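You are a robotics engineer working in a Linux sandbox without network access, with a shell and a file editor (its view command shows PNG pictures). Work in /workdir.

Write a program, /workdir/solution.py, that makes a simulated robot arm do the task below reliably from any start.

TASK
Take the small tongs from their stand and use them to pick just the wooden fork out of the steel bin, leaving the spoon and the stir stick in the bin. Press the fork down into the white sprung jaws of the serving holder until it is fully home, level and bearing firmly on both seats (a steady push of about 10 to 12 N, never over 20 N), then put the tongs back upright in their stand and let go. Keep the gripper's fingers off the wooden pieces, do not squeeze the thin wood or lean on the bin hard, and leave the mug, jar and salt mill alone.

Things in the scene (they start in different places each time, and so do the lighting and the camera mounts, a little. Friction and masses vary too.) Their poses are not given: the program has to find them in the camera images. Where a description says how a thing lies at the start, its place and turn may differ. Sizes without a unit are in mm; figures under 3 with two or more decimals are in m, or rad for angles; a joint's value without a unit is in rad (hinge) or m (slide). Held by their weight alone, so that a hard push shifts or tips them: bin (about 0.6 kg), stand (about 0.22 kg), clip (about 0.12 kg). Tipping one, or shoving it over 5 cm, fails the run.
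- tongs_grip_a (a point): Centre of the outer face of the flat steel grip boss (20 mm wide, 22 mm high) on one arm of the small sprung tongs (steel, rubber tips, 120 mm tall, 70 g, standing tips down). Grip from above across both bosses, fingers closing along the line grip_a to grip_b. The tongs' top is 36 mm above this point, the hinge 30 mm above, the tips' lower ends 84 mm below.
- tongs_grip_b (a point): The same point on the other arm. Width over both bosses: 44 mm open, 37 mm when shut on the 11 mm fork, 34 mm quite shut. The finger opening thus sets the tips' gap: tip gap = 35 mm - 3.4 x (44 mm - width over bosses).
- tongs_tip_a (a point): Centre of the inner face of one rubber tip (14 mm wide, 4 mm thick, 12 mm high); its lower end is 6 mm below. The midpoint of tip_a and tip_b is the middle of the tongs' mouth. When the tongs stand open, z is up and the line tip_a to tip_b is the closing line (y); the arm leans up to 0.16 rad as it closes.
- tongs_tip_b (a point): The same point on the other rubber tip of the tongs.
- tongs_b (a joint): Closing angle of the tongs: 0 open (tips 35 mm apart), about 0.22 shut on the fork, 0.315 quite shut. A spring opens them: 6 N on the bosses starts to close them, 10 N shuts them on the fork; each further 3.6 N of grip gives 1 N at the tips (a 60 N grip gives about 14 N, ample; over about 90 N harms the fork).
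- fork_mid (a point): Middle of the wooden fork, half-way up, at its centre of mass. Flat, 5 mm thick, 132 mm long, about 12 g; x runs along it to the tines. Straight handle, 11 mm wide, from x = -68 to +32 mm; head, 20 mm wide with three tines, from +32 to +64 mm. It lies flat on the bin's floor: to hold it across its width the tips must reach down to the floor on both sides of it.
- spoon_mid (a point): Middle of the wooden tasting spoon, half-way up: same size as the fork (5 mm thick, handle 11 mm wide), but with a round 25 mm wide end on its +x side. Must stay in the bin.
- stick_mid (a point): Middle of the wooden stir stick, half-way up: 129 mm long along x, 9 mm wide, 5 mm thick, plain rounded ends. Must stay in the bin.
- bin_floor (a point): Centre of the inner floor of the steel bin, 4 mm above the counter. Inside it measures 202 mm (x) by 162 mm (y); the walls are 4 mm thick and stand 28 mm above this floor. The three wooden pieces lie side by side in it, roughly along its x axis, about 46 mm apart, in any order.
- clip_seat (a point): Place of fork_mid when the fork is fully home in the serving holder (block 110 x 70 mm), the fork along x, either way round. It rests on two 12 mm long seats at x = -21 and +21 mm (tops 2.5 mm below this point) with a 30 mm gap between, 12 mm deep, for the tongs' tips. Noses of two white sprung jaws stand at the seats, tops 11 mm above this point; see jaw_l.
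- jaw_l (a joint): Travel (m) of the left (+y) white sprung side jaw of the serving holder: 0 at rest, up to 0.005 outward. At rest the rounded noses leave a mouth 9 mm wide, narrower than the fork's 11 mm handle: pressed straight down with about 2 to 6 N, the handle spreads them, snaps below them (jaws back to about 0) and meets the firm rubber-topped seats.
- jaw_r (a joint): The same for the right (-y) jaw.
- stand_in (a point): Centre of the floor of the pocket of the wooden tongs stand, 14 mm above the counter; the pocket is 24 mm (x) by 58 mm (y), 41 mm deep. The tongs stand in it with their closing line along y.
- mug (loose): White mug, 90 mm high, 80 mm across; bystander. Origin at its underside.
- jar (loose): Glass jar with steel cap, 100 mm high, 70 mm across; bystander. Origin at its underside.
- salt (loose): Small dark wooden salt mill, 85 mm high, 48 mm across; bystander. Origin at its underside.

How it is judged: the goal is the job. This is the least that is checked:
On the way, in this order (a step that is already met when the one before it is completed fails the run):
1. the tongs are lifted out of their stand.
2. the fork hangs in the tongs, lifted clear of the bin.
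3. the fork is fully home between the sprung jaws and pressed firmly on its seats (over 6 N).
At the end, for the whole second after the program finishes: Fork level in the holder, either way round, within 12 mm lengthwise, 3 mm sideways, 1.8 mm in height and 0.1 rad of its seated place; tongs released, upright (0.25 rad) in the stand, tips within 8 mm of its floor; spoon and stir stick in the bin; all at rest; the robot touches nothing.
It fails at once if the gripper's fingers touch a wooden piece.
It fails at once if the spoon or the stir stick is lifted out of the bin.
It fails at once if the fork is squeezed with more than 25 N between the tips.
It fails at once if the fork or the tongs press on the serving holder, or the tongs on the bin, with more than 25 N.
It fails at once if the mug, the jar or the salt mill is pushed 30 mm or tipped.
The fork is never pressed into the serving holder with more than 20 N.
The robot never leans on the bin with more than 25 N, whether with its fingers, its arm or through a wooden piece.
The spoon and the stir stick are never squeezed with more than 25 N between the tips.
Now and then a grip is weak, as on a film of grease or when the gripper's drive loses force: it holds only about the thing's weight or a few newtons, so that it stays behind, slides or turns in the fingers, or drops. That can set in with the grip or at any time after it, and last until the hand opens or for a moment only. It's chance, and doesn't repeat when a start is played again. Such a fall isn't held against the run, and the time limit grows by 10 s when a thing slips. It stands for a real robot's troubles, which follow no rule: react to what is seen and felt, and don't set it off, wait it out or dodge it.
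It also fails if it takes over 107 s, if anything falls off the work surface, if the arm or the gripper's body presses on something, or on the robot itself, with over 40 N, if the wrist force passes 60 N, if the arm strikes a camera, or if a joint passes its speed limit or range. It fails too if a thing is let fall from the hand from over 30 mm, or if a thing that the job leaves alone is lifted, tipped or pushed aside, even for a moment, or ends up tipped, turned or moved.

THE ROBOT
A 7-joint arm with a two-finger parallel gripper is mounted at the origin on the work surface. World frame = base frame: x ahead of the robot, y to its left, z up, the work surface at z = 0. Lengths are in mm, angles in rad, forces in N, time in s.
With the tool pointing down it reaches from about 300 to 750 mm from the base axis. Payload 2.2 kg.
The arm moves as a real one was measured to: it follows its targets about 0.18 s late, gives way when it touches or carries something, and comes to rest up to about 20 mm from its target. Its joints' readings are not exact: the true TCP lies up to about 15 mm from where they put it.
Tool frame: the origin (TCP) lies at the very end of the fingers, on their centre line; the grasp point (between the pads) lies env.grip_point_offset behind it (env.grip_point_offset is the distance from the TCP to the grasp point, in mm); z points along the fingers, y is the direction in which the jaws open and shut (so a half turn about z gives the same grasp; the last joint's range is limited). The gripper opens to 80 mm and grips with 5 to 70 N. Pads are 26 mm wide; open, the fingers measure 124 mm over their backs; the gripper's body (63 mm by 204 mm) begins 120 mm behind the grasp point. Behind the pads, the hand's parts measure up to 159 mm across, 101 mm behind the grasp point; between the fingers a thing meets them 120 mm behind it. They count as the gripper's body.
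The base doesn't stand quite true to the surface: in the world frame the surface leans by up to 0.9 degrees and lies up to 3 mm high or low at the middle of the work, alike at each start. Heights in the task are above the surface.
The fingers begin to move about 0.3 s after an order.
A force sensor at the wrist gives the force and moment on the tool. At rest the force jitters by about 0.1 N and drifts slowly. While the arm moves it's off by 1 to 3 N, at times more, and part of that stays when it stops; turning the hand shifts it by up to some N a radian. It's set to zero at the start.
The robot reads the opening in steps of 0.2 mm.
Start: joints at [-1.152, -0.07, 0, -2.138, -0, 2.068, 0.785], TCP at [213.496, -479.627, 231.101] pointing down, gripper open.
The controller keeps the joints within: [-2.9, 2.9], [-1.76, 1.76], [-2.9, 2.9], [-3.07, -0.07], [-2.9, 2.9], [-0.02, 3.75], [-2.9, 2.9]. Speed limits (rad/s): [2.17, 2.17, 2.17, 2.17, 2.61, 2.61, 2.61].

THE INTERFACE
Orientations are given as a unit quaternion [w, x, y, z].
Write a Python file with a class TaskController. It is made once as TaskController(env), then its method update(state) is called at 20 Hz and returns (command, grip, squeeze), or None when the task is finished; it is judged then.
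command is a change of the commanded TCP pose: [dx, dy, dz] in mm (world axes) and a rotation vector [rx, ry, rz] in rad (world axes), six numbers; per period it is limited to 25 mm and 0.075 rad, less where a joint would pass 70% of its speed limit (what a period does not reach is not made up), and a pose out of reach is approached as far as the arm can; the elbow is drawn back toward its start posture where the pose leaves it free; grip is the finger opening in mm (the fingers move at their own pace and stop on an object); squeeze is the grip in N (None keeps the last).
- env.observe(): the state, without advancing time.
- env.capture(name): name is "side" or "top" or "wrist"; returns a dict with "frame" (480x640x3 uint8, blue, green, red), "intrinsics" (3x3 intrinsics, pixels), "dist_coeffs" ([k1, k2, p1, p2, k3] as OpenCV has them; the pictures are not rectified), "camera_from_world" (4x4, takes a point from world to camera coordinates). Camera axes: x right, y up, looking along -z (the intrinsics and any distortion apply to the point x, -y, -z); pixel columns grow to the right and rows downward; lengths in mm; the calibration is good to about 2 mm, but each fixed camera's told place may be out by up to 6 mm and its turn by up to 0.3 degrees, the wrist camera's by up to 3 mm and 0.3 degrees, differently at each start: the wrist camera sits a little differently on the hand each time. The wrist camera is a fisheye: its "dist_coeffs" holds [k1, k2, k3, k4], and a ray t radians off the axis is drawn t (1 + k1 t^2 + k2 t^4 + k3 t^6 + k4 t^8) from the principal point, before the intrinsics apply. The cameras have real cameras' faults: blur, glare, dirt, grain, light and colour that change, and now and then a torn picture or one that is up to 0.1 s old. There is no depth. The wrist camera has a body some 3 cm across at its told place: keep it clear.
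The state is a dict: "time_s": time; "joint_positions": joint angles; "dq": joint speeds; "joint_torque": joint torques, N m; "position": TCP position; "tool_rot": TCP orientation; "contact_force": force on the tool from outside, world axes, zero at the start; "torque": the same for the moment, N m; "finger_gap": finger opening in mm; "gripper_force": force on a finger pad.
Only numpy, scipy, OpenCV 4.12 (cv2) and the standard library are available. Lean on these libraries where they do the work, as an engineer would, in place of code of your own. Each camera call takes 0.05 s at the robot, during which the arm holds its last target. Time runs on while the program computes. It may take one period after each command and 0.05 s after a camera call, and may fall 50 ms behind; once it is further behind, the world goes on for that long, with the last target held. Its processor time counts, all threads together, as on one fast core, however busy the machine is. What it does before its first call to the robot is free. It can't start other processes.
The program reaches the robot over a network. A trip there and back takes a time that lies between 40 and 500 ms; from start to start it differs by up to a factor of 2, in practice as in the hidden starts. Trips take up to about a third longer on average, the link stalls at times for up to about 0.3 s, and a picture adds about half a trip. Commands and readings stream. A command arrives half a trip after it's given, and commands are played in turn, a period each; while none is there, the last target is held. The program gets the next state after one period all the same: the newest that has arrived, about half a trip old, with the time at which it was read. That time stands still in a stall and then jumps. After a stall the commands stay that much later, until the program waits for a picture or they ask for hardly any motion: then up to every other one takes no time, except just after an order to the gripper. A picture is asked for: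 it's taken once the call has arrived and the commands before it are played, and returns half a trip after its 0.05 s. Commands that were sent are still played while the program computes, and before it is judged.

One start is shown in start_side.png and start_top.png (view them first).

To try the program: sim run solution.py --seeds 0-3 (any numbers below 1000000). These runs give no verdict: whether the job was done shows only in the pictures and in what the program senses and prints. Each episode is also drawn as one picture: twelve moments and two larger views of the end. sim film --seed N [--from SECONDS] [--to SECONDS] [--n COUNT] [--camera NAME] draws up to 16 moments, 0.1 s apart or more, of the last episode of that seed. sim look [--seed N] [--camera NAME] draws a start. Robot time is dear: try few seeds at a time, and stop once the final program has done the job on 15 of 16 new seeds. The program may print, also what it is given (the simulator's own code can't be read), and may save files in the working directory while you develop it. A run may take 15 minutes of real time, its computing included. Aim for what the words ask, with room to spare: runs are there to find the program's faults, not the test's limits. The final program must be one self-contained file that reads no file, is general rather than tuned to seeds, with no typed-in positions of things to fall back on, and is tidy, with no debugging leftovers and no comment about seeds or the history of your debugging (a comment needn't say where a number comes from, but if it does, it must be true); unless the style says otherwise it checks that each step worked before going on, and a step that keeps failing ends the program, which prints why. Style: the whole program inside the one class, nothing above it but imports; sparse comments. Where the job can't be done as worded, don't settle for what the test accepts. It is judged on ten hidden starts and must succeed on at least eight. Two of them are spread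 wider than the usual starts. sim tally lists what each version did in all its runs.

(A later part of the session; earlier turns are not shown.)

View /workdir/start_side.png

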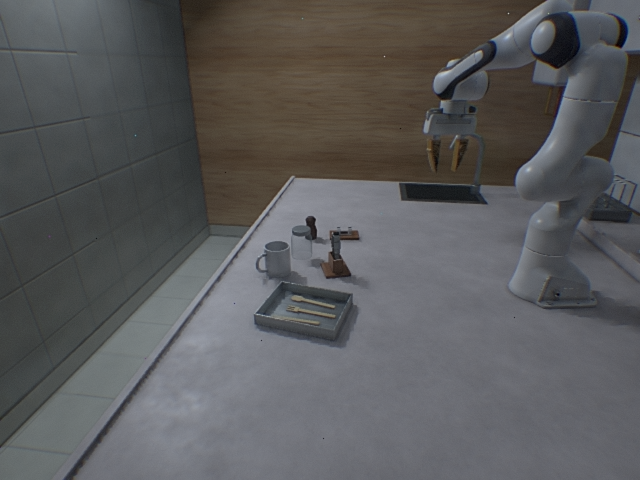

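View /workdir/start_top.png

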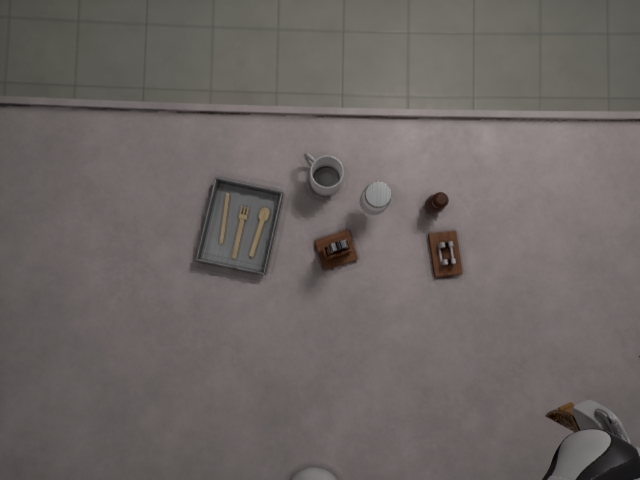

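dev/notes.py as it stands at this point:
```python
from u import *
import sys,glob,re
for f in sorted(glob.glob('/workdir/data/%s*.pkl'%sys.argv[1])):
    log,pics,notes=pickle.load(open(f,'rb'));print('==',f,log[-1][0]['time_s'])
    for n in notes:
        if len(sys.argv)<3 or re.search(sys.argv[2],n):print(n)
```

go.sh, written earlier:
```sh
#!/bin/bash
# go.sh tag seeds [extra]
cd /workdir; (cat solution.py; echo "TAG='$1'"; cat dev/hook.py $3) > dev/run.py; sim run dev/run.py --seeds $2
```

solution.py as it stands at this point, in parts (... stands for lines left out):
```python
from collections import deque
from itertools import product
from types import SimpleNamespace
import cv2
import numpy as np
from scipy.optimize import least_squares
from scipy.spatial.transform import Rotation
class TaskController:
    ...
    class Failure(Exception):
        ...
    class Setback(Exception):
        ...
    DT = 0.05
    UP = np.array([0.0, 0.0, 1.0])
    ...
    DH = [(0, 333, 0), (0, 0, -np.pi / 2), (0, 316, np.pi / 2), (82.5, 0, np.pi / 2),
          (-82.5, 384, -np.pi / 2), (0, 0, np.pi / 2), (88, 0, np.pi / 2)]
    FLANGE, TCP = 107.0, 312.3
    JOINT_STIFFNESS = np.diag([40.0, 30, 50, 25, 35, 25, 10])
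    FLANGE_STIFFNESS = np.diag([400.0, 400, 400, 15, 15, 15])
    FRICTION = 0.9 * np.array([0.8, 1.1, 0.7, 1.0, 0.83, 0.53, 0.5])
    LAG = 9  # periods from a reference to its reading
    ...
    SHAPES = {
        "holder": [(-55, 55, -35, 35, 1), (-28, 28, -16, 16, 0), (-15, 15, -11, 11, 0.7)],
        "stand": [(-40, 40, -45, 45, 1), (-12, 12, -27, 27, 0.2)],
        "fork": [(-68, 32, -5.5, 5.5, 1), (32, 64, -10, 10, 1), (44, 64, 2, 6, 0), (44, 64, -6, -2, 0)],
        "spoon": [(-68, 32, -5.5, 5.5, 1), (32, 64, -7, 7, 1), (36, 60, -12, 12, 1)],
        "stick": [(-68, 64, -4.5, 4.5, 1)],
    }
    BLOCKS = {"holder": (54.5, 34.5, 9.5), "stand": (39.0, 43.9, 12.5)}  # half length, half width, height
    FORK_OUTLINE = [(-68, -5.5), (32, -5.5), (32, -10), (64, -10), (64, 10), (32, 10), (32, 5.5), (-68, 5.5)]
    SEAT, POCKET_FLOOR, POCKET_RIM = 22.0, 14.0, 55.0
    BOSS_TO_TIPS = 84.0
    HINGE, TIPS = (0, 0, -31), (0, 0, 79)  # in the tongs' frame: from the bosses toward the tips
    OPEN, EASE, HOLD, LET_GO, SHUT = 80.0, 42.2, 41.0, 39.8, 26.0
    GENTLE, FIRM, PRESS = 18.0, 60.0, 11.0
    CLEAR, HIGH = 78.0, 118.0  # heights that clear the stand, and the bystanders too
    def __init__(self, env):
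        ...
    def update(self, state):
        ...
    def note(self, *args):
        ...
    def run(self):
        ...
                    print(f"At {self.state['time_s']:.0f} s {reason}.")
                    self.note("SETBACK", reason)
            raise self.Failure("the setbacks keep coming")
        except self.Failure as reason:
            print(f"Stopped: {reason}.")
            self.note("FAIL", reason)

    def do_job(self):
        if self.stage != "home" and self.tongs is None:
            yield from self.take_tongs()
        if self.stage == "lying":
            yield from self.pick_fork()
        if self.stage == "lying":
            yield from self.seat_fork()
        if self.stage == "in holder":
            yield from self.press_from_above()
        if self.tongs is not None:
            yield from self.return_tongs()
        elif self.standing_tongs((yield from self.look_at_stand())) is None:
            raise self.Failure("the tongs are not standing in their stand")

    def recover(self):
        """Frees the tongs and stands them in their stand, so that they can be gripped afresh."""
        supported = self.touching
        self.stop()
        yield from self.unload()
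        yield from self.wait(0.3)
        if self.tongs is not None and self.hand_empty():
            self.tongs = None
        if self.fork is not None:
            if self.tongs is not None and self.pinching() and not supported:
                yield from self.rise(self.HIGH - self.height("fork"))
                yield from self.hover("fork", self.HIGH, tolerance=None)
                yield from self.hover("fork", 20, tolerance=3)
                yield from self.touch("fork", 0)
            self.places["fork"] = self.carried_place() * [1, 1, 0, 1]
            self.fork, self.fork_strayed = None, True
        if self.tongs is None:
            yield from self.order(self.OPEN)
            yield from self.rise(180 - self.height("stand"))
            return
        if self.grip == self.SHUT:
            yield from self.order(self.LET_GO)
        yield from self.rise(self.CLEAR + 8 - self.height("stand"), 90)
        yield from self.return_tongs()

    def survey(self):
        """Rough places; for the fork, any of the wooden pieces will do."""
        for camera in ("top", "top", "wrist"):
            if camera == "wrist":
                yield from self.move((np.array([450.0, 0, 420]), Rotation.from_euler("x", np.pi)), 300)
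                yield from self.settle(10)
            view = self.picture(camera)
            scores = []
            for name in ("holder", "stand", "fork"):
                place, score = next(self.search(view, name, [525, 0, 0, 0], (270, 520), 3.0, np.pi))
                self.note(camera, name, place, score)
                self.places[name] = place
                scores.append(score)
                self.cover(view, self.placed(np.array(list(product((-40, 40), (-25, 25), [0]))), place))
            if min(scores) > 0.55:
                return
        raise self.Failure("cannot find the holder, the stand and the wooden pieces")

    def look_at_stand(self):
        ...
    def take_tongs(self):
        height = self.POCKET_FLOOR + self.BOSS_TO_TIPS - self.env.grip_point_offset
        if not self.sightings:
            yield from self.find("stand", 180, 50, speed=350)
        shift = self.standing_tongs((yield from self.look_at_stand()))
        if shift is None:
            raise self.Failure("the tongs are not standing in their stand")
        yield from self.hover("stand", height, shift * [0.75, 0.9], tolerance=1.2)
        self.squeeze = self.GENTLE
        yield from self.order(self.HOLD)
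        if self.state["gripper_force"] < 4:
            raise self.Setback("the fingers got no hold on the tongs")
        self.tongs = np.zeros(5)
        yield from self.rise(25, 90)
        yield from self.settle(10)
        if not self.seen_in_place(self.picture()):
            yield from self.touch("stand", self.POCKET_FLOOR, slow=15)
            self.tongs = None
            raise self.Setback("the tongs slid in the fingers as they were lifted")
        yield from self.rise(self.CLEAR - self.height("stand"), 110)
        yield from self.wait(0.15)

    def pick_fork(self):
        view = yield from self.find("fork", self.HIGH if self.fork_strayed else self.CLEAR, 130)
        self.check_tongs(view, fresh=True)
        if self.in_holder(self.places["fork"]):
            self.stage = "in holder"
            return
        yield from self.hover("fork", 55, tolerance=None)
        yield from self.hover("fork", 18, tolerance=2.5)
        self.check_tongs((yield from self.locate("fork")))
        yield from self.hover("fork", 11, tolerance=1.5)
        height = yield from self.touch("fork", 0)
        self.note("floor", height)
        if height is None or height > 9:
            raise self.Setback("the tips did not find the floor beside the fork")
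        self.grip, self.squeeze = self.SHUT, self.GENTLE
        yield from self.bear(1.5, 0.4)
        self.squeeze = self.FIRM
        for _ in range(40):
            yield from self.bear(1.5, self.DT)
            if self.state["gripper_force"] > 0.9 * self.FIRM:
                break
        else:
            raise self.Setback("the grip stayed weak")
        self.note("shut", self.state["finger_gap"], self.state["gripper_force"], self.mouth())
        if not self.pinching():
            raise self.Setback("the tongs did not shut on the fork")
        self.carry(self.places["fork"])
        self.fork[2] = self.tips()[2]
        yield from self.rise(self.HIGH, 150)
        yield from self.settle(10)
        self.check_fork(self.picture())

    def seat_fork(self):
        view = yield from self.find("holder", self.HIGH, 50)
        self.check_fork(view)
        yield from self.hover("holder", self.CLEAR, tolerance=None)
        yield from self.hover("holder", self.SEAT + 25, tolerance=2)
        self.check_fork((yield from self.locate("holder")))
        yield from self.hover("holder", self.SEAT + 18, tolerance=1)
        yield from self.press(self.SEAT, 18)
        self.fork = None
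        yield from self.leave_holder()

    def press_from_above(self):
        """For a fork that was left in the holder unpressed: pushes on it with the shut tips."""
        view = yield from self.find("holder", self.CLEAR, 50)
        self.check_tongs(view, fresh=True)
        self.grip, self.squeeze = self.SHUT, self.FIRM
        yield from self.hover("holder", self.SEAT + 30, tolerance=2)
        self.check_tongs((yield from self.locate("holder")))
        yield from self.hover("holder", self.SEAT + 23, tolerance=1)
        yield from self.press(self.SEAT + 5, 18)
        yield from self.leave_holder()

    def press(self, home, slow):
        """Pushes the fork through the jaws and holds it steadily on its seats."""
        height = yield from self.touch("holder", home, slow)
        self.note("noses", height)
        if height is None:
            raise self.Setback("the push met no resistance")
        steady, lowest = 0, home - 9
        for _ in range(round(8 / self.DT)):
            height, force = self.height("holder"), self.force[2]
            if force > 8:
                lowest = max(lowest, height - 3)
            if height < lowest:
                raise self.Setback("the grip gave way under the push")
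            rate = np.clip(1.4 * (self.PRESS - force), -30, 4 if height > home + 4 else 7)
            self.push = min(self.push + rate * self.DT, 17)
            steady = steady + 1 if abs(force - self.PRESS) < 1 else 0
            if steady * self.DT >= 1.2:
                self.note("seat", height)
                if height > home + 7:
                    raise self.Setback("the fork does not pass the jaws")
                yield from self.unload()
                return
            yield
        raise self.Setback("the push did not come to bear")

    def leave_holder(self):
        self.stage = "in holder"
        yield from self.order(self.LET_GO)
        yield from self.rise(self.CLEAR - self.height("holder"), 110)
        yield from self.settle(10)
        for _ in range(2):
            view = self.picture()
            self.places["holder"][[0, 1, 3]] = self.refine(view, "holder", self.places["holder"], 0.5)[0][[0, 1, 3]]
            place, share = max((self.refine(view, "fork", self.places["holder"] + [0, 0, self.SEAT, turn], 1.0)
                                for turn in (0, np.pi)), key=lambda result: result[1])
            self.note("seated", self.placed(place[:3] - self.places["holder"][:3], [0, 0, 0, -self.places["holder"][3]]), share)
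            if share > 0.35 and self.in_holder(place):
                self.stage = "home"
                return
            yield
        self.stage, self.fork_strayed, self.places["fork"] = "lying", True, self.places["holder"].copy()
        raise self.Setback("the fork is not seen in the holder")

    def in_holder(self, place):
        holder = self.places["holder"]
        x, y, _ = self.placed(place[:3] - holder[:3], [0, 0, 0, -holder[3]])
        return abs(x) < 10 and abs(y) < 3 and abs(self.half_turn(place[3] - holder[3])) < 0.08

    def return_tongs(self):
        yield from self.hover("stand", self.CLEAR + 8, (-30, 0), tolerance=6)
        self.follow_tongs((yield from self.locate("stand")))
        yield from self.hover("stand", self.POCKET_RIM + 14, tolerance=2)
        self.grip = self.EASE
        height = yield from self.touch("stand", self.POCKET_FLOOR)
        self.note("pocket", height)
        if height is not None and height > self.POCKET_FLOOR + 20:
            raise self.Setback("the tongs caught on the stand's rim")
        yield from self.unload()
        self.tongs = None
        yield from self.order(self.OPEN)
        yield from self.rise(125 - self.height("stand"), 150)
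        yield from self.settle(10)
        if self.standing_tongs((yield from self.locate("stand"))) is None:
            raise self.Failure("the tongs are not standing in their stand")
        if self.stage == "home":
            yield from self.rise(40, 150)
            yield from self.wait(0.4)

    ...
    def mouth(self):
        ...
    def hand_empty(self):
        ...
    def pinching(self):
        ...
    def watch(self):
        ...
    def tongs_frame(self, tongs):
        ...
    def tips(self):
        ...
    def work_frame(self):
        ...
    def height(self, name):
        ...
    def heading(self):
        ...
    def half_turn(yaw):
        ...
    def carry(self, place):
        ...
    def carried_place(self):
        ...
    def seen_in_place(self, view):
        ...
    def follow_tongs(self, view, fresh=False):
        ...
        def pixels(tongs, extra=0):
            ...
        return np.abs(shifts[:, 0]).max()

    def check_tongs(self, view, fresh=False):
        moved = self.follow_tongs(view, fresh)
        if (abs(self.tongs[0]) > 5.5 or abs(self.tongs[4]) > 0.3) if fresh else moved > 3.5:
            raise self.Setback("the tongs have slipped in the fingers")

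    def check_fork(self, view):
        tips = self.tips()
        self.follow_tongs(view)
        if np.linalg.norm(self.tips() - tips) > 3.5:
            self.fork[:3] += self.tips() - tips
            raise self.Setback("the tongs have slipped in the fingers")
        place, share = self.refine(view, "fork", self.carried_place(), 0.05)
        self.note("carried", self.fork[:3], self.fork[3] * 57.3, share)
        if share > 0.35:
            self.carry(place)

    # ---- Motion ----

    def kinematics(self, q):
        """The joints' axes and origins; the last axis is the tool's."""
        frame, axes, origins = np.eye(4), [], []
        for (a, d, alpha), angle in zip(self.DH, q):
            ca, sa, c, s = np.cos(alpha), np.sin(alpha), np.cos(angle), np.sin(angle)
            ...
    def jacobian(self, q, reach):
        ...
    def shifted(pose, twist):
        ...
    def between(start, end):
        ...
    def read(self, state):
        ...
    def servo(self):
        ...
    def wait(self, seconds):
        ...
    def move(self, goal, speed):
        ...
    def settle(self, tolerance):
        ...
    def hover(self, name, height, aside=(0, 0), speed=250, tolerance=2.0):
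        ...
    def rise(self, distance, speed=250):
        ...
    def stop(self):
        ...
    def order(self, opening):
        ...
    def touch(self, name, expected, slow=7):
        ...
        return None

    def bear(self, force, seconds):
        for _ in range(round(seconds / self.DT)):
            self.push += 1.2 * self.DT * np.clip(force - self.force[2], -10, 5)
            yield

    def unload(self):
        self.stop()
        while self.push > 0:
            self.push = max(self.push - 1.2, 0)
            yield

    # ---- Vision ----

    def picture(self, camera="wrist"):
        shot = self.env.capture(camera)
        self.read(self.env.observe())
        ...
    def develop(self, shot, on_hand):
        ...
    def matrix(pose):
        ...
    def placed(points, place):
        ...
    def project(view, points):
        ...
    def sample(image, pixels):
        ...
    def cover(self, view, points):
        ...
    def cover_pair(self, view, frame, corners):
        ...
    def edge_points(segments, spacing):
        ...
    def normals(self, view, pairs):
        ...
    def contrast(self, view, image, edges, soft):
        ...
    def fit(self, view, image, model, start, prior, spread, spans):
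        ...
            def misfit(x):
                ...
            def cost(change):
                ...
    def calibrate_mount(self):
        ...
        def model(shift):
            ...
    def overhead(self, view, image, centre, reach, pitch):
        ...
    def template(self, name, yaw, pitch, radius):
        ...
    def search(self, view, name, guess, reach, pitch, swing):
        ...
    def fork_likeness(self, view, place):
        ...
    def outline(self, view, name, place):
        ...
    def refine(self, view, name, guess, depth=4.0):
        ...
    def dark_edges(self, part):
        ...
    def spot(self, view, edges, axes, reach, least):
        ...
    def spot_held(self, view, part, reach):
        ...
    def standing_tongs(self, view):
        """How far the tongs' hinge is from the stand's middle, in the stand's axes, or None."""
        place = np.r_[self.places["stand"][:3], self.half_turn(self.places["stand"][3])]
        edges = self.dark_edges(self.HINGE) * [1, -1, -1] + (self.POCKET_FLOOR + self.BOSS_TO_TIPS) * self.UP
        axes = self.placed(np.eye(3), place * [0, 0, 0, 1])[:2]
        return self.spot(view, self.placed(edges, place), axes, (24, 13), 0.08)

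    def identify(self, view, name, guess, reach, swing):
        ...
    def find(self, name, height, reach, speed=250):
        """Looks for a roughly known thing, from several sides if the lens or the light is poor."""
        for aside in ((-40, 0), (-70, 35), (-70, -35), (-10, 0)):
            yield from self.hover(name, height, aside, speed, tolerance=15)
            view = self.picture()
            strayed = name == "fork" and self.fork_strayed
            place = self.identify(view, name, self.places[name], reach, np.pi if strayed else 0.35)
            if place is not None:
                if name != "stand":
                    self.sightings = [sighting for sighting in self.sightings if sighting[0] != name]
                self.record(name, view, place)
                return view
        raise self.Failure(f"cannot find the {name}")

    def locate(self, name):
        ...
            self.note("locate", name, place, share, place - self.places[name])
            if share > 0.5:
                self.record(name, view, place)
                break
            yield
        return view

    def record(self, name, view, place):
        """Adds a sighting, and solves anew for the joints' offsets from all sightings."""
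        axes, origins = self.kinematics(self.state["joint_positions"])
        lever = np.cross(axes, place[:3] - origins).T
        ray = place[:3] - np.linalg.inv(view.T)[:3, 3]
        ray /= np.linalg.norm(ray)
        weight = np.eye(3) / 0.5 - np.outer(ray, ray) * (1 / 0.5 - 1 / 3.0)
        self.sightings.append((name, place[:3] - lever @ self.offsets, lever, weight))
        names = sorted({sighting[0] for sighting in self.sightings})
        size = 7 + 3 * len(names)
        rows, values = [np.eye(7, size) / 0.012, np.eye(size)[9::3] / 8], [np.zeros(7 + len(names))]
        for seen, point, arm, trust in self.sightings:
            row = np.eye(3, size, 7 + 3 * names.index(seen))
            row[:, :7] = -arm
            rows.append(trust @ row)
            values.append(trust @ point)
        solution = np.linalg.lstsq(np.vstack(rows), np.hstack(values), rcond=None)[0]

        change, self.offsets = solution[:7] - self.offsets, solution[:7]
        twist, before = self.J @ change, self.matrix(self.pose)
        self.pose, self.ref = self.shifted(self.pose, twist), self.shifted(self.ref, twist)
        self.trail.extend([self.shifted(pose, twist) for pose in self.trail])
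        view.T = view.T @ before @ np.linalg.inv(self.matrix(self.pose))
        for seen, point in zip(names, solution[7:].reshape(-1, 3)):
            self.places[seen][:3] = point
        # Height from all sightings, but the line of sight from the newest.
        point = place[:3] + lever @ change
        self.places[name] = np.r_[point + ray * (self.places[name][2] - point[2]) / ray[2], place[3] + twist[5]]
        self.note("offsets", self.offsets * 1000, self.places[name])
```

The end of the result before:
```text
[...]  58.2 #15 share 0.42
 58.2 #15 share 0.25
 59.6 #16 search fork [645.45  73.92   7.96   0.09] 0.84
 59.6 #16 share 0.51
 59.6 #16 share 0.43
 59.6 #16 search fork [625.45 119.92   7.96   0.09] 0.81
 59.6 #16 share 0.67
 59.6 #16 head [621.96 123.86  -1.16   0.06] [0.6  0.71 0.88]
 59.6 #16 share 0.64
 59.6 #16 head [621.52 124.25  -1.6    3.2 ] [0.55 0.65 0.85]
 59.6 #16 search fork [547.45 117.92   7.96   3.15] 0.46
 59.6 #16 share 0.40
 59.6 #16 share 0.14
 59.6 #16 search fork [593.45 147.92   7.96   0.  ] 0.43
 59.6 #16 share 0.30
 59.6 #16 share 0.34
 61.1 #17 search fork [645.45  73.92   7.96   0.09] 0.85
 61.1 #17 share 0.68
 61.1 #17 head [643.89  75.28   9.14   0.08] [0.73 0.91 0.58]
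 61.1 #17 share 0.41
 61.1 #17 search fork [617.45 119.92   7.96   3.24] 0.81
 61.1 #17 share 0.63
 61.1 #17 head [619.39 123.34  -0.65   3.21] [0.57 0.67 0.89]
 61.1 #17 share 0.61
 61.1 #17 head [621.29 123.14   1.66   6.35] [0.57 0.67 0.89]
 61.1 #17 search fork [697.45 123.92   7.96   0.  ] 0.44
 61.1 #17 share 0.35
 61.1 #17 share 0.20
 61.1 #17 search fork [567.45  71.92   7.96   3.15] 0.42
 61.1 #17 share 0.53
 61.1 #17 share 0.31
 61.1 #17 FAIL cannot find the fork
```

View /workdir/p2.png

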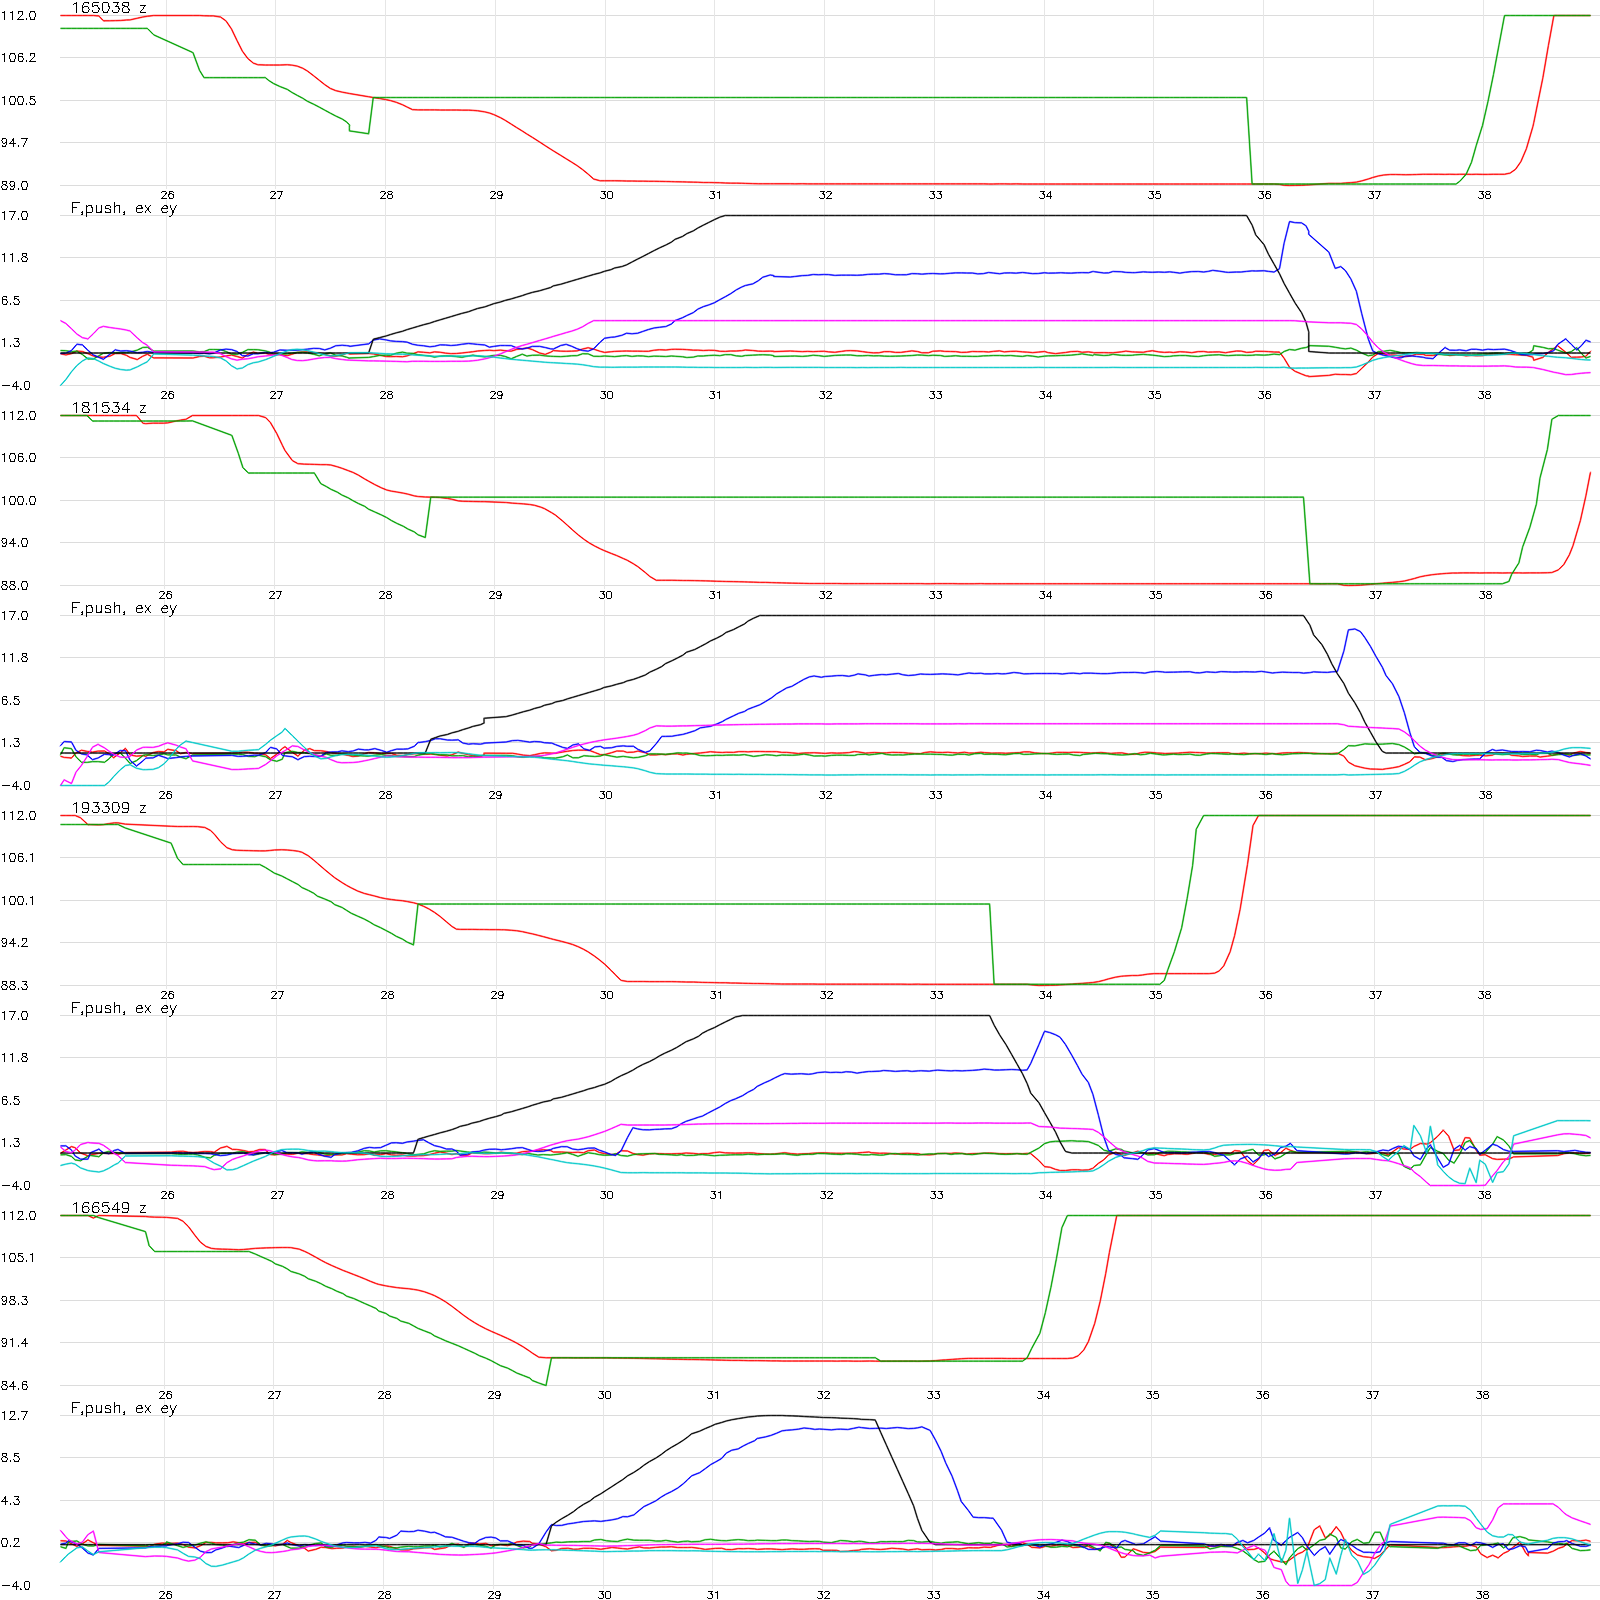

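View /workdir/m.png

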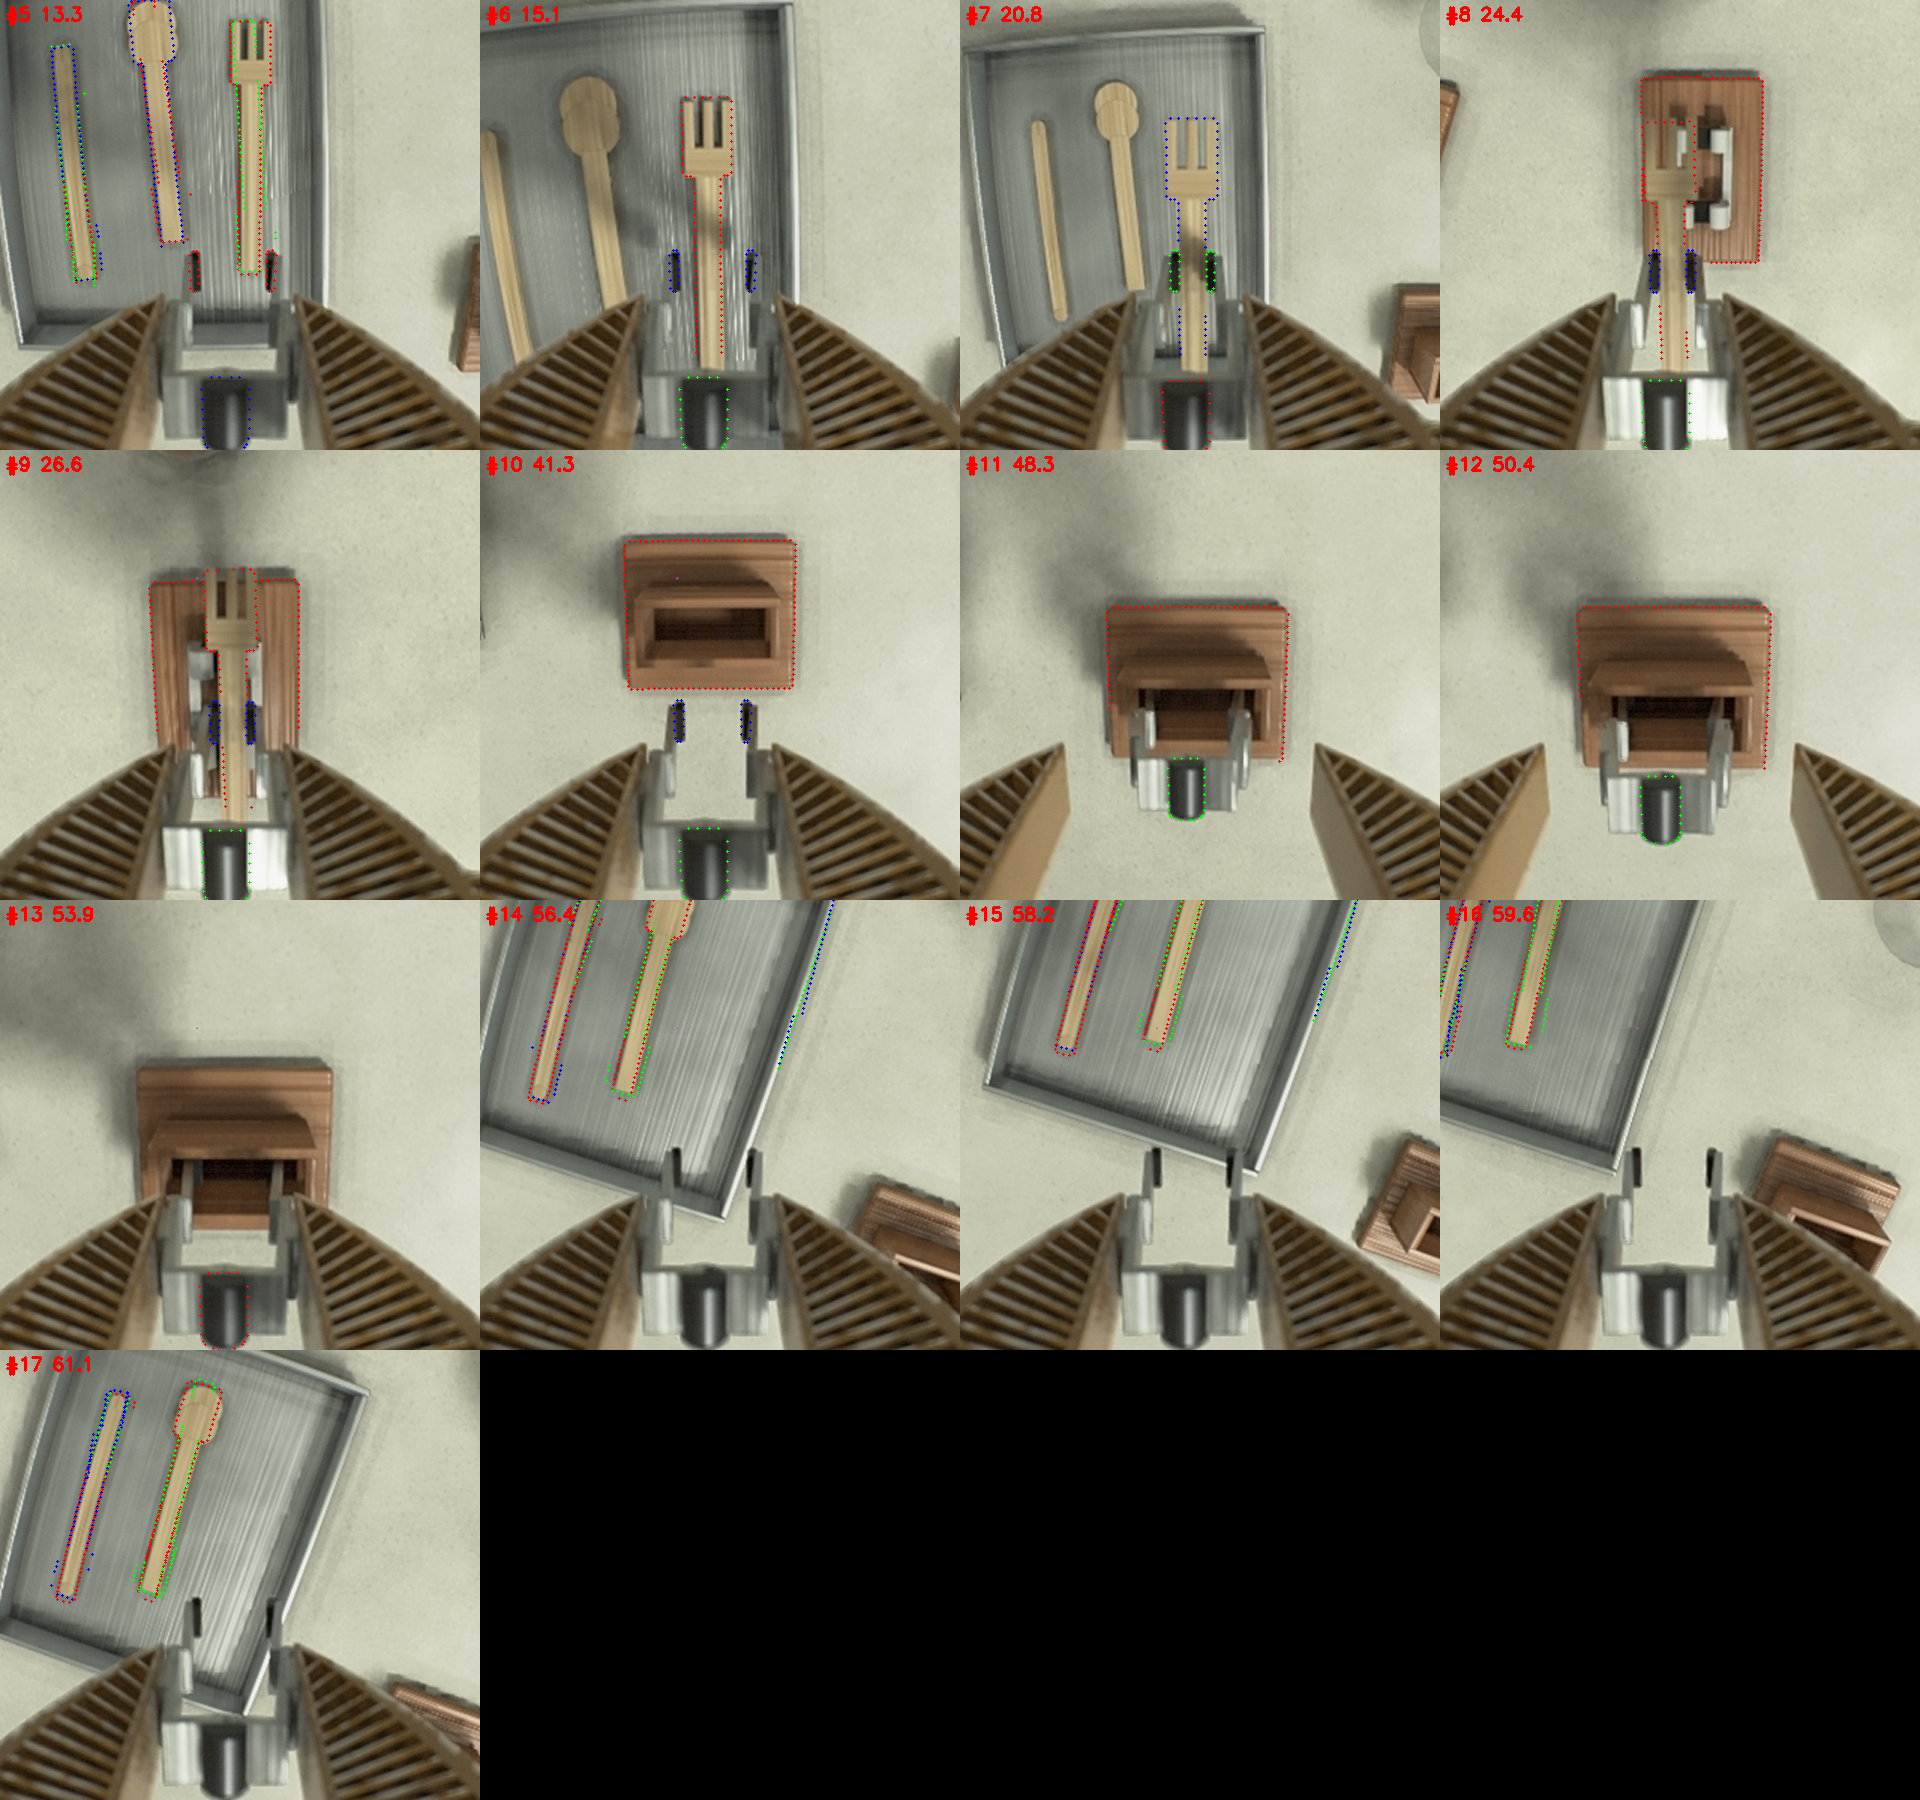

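```bash
cd /workdir; python3 - <<'E'
exec(open('dev/ed.py').read())
rep('    def do_job','    def survey','''    def do_job(self):
        if self.stage != "home" and self.tongs is None:
            yield from self.take_tongs()
        while self.stage != "home":
            if self.stage == "in holder":
                yield from self.press_from_above()
            elif (yield from self.pick_fork()):
                yield from self.seat_fork()
        if self.tongs is not None:
            yield from self.return_tongs()
        else:
            self.standing_tongs((yield from self.look_at_stand()))
        yield from self.rise(50, 150)
        yield from self.wait(0.4)

    def recover(self):
        """Frees the tongs and stands them in their stand, so that they can be gripped afresh."""
        supported = self.touching
        yield from self.unload()
        if self.fork is not None:
            if self.pinching() and not supported:
                yield from self.rise(self.HIGH - self.height("fork"))
                yield from self.hover("fork", self.HIGH, tolerance=None)
                yield from self.hover("fork", 25, tolerance=3)
                yield from self.touch("fork", 0, slow=15)
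            self.places["fork"] = self.carried_place() * [1, 1, 0, 1]
            if supported and self.in_holder(self.places["fork"]):
                self.stage = "in holder"
            self.fork, self.fork_strayed = None, True
        if self.tongs is None or self.hand_empty():
            self.tongs = None
            yield from self.order(self.OPEN)
            yield from self.rise(155 - self.height("stand"))
            return
        if self.grip == self.SHUT:
            yield from self.order(self.LET_GO)
        yield from self.rise(self.CLEAR + 15 - self.height("stand"), 90)
        yield from self.return_tongs()

''')
sub('''        if shift is None:
            raise self.Failure("the tongs are not standing in their stand")
''','')
sub('''        if self.standing_tongs((yield from self.locate("stand"))) is None:
            raise self.Failure("the tongs are not standing in their stand")
        if self.stage == "home":
            yield from self.rise(40, 150)
            yield from self.wait(0.4)
''','''        self.standing_tongs((yield from self.locate("stand")))
''')
sub('''        return self.spot(view, self.placed(edges, place), axes, (24, 13), 0.08)
''','''        shift = self.spot(view, self.placed(edges, place), axes, (24, 13), 0.12)
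        if shift is None:
            raise self.Failure("the tongs are not standing in their stand")
        return shift
''')
sub("in the stand's axes, or None.","in the stand's axes.")
sub('''            self.stage = "in holder"
            return
''','''            self.stage = "in holder"
            return False
''')
sub('''        self.fork[2] = self.tips()[2]
        yield from self.rise(self.HIGH, 150)
        yield from self.settle(10)
        self.check_fork(self.picture())
''','''        self.fork[2] = self.tips()[2] + 1  # shutting lengthens the tongs
        self.forget("fork")
        yield from self.rise(self.HIGH, 150)
        yield from self.settle(10)
        view = self.picture()
        self.check_tongs(view)
        place, share = self.refine(view, "fork", self.carried_place(), 0.05)
        self.note("carried", self.fork[:3], self.fork[3] * 57.3, share)
        if share > 0.6:
            self.carry(place)
        return True
''')
rep('    def check_fork','    # ---- Motion','')
sub('self.check_fork(','self.check_tongs(',2)
sub('''        moved = self.follow_tongs(view, fresh)
        if (abs(self.tongs[0]) > 5.5 or abs(self.tongs[4]) > 0.3) if fresh else moved > 3.5:
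''','''        moved = self.follow_tongs(view, fresh)
        if (np.abs(self.tongs[[0, 2, 4]]) > [5, 6, 0.3]).any() if fresh else moved > 4:
''')
sub('''        self.check_tongs(view, fresh=True)
        self.grip, self.squeeze = self.SHUT, self.FIRM
''','''        self.check_tongs(view, fresh=True)
        if not self.seen_in_holder(view, 4.0):
            raise self.fork_missing()
        self.grip, self.squeeze = self.SHUT, self.FIRM
''')
sub("self.press(self.SEAT, 18)","self.press(self.SEAT)")
sub("self.press(self.SEAT + 5, 18)","self.press(self.SEAT + 5)")
rep('    def press(','    def in_holder','''    def press(self, home):
        """Pushes the fork through the jaws and holds it steadily on its seats."""
        height = yield from self.touch("holder", home, slow=18, through=home + 6)
        self.note("noses", height)
        if height is None:
            raise self.Setback("the push met no resistance")
        steady, lowest = 0, home - 8
        for _ in range(round(7 / self.DT)):
            height, force = self.height("holder"), self.force[2]
            if height < home + 6:
                lowest = max(lowest, height - 4)
            if height < lowest:
                raise self.Setback("the grip gave way under the push")
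            self.push = min(self.push + self.DT * min(1.3 * (self.PRESS - force), 7), 16)
            steady = steady + 1 if abs(force - self.PRESS) < 1 else 0
            if steady * self.DT >= 1.2:
                self.note("seat", height)
                if height > home + 7:
                    raise self.Setback("the fork does not pass the jaws")
                yield from self.unload()
                return
            yield
        raise self.Setback("the push did not come to bear")

    def leave_holder(self):
        self.stage = "in holder"
        yield from self.order(self.LET_GO)
        yield from self.rise(self.CLEAR - self.height("holder"), 110)
        yield from self.settle(10)
        if not self.seen_in_holder(self.picture(), 1.0):
            yield from self.hover("holder", self.CLEAR, (-50, 25), tolerance=10)
            if not self.seen_in_holder(self.picture(), 1.0):
                raise self.fork_missing()
        self.stage = "home"

    def fork_missing(self):
        self.stage, self.fork_strayed, self.places["fork"] = "lying", True, self.places["holder"].copy()
        return self.Setback("the fork is not seen in the holder")

    def seen_in_holder(self, view, depth):
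        holder, share = self.refine(view, "holder", self.places["holder"], 0.5)
        if share > 0.5:
            self.places["holder"] = holder
        place, share = max((self.refine(view, "fork", self.places["holder"] + [0, 0, self.SEAT, turn], depth)
                            for turn in (0, np.pi)), key=lambda result: result[1])
        self.note("seated", self.placed(place[:3] - self.places["holder"][:3], [0, 0, 0, -self.places["holder"][3]]), share)
        return share > 0.35 and self.in_holder(place)

''')
rep('    def touch','    def bear','''    def touch(self, name, expected, slow=7, through=np.inf):
        """Goes down until something is felt, slowly near the expected height; returns the height.

        Above the height `through`, the jaws' resistance is pushed past.
        """
        self.tare = np.mean(self.forces, axis=0)
        self.touching = True
        left = self.height(name) + self.ref[0][2] - self.pose[0][2] - expected
        while left > -15:
            step = 1.5 if left > slow else 0.4
            left -= step
            self.ref = self.ref[0] - step * self.UP, self.ref[1]
            yield
            height, force = self.height(name), self.force[2]
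            if force > (8 if height > through else 3 if left > slow - 3 else 1.5):
                self.stop()
                self.push = force
                return height
        return None

''')
sub('''    def unload(self):
        self.stop()
        while self.push > 0:
            self.push = max(self.push - 1.2, 0)
            yield
''','''    def unload(self):
        while self.push > 0:
            self.push = max(self.push - 1.2, 0)
            yield
        self.stop()
''')
sub('''                if name != "stand":
                    self.sightings = [sighting for sighting in self.sightings if sighting[0] != name]
''','''                self.forget(name)
''')
sub('''    def record(''','''    def forget(self, name):
        """Drops the sightings of a thing that may have moved."""
        self.sightings = [sighting for sighting in self.sightings if sighting[0] != name]

    def record(''')
save()
E
cat > dev/inj.py <<'E'
_B2=TaskController
class TaskController(_B2):
    """fault injection: FAULT=(stage generator name, delay s, duration s or None, kind)"""
    def __init__(s,env):
        super().__init__(env);s._t0=None;s._over=False
    def update(s,st):
        r=super().update(st)
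        if r is None: return r
        g=s.plan;names=[]
        while g is not None: names.append(g.gi_code.co_name);g=g.gi_yieldfrom
        where,delay,dur,kind=FAULT
        if s._t0 is None and all(w in names for w in where.split('/')): s._t0=len(s._log)
        if s._t0 is not None and not s._over:
            t=(len(s._log)-s._t0)*.05-delay
            if t>=0:
                if (dur and t>=dur-1e-6) or r[1]>60: s._over=True
                else:
                    if t<.049: s.note('INJECT',kind)
                    r=(r[0],r[1],kind[1]) if kind[0]=='sq' else (r[0],kind[1],r[2])
        return r
E
cat > dev/fault.sh <<'E'
#!/bin/bash
cd /workdir; (cat solution.py; echo "TAG='$1'; FAULT=$3"; cat dev/hook.py dev/inj.py) > dev/run_$1.py; sim run dev/run_$1.py --seeds $2
E
chmod +x dev/fault.sh
dev/go.sh d 101 & dev/fault.sh f1 106 "('seat_fork',0.9,None,('sq',5))" & dev/fault.sh f2 105 "('press',1.6,None,('sq',5))" & dev/fault.sh f3 104 "('pick_fork',0.3,0.1,('gap',45))" & wait; cd dev; for t in d f1 f2 f3; do python3 notes.py ${t}_ 'INJ|lifted|tongs|floor|shut|carried|noses|seat|pocket|SETB|FAIL|Trace';done
```

```text
seed 101: ran (47.42 s, 0.53 s of it while the program computed)
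  peaks (forces smoothed over 0.04 s; joint_speed as a share of its limit): {'wrist_N': 10.21, 'joint_speed': 0.32}
  printed:
    Done: the fork is home and the tongs stand in their stand.
    data/d_181534.pkl
seed 104: ran (45.99 s, 0.36 s of it while the program computed)
  peaks (forces smoothed over 0.04 s; joint_speed as a share of its limit): {'wrist_N': 10.2, 'joint_speed': 0.28}
  printed:
    Done: the fork is home and the tongs stand in their stand.
    data/f3_165514.pkl
seed 101 drawn, picture: /workdir/pics/film_20_101.png
1 run
seed 104 drawn, picture: /workdir/pics/film_21_104.png
1 run
seed 106: ran (73.26 s, 0.67 s of it while the program computed)
  peaks (forces smoothed over 0.04 s; joint_speed as a share of its limit): {'wrist_N': 10.25, 'joint_speed': 0.45}
  printed:
    At 22 s the tongs lost their hold on the fork.
    Done: the fork is home and the tongs stand in their stand.
    data/f1_165038.pkl
seed 105: ran (71.59 s, 0.44 s of it while the program computed)
  peaks (forces smoothed over 0.04 s; joint_speed as a share of its limit): {'wrist_N': 10.23, 'joint_speed': 0.26}
  printed:
    At 29 s the tongs lost their hold on the fork.
    Done: the fork is home and the tongs stand in their stand.
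    data/f2_193309.pkl
seed 105 drawn, picture: /workdir/pics/film_22_105.png
1 run
seed 106 drawn, picture: /workdir/pics/film_19_106.png
1 run
== /workdir/data/d_181534.pkl 45.9417
 10.2 #4 lifted [-1.  -0.5]
 13.3 #5 tongs [-0.77  0.15 -0.41] [-0.25 -0.06]
 15.1 #6 tongs [-0.77 -0.21 -0.41] [-0.51 -0.06]
 18.2 #6 floor -2.79
 18.8 #6 shut 34.23 60.01 11.23
 20.8 #7 tongs [-0.77  0.18 -1.73] [-0.25  0.27]
 20.8 #7 carried [-2.17 -0.07 65.68] 0.13 0.86
 24.4 #8 tongs [-0.77  0.18 -1.73] [-0.25  0.27]
 26.4 #9 tongs [-0.77  0.18 -1.73] [-0.25  0.27]
 30.2 #9 noses 24.39
 33.1 #9 seat 23.82
 35.9 #10 seated [ 0.76 -0.89 21.73] 0.52
 38.0 #11 tongs [-0.77  0.16 -1.07] [-0.25  0.1 ]
 42.5 #11 pocket 15.32
== /workdir/data/f1_165038.pkl 71.8
 10.3 #4 lifted [-1.5  0. ]
 13.2 #5 tongs [-1.1   0.01 -0.6 ] [0.   0.95]
 15.3 #6 tongs [-1.1  -0.    0.08] [-0.    0.79]
 17.6 #6 floor 1.72
 18.2 #6 shut 34.23 60.00 11.23
 20.4 #7 tongs [-1.1   0.03 -1.26] [0.01 1.11]
 20.4 #7 carried [-0.85 -0.39 66.17] 179.81 0.96
 21.3 #7 INJECT ('sq', 5)
 21.6 #7 SETBACK the tongs lost their hold on the fork
 25.4 #8 tongs [-1.1   0.14  0.09] [-0.26  0.79]
 30.0 #8 pocket 14.86
 37.8 #11 lifted [ 0.5 -0.5]
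 40.0 #12 tongs [0.05 0.14 0.02] [-0.26  1.05]
 42.6 #13 tongs [ 0.05 -0.23  0.7 ] [-0.52  0.88]
 45.0 #13 floor 2.42
 45.5 #13 shut 34.23 60.00 11.23
 47.5 #14 tongs [ 0.05  0.01 -0.66] [0.   1.21]
 47.5 #14 carried [ 0.28  1.59 66.79] 180.13 0.84
 50.4 #15 tongs [ 0.05  0.01 -0.66] [0.   1.21]
 52.1 #16 tongs [ 0.05  0.01 -0.66] [0.   1.21]
 55.6 #16 noses 24.40
 58.6 #16 seat 23.78
 61.9 #17 seated [-2.78  0.82 21.87] 0.66
 64.2 #18 tongs [0.05 0.14 0.03] [-0.26  1.04]
 68.5 #18 pocket 15.33
== /workdir/data/f2_193309.pkl 70.075
  9.8 #4 lifted [-0.5 -0.5]
 13.2 #5 tongs [-0.17 -0.22 -0.09] [-0.51  0.51]
 15.0 #6 tongs [-0.17 -0.22 -0.09] [-0.51  0.51]
 17.4 #6 floor 0.00
 18.0 #6 shut 34.23 58.44 11.03
 20.0 #7 tongs [-0.17 -0.21 -1.72] [-0.51  0.53]
 20.0 #7 carried [-1.28  0.72 66.  ] 0.07 0.97
 23.6 #8 tongs [-0.17 -0.21 -1.72] [-0.51  0.53]
 25.6 #9 tongs [-0.17 -0.21 -1.72] [-0.51  0.53]
 28.3 #9 INJECT ('sq', 5)
 28.7 #9 SETBACK the tongs lost their hold on the fork
 34.0 #10 tongs [-0.17 -0.22 -0.08] [-0.51  0.51]
 38.0 #10 pocket 15.44
 46.5 #13 lifted [ 0.5 -1. ]
 49.2 #14 tongs [ 0.5  -0.44  0.25] [-1.03  0.3 ]
 49.2 #14 seated [ 0.63  0.44 27.93] 0.93
 51.1 #15 tongs [ 0.5  -0.28 -2.07] [-1.27  0.49]
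 54.4 #15 noses 29.70
 57.3 #15 seat 29.21
 60.2 #16 seated [ 0.3   0.46 22.07] 0.84
 62.1 #17 tongs [ 0.5  -0.5  -1.12] [-1.8   0.63]
 66.4 #17 pocket 15.47
== /workdir/data/f3_165514.pkl 44.55
  9.6 #4 lifted [ 0.  -0.5]
 10.6 #4 INJECT ('gap', 45)
 13.3 #5 tongs [0.39 0.2  0.2 ] [-1.29  0.03]
 15.1 #6 tongs [ 0.39  0.08 -0.48] [-1.02  0.2 ]
 17.0 #6 floor 3.64
 17.6 #6 shut 34.23 60.00 11.23
 19.5 #7 tongs [ 0.39  0.48 -2.07] [-0.75  0.22]
 19.5 #7 carried [-0.14  2.02 65.61] 0.20 0.98
 23.7 #8 tongs [ 0.39  0.12 -2.07] [-1.01  0.22]
 25.7 #9 tongs [ 0.39  0.12 -2.07] [-1.01  0.22]
 29.0 #9 noses 26.09
 32.0 #9 seat 25.52
 34.7 #10 seated [ 0.81  0.49 21.86] 0.81
 37.2 #11 tongs [ 0.39  0.23 -1.14] [-1.28  0.36]
 41.1 #11 pocket 16.90
```

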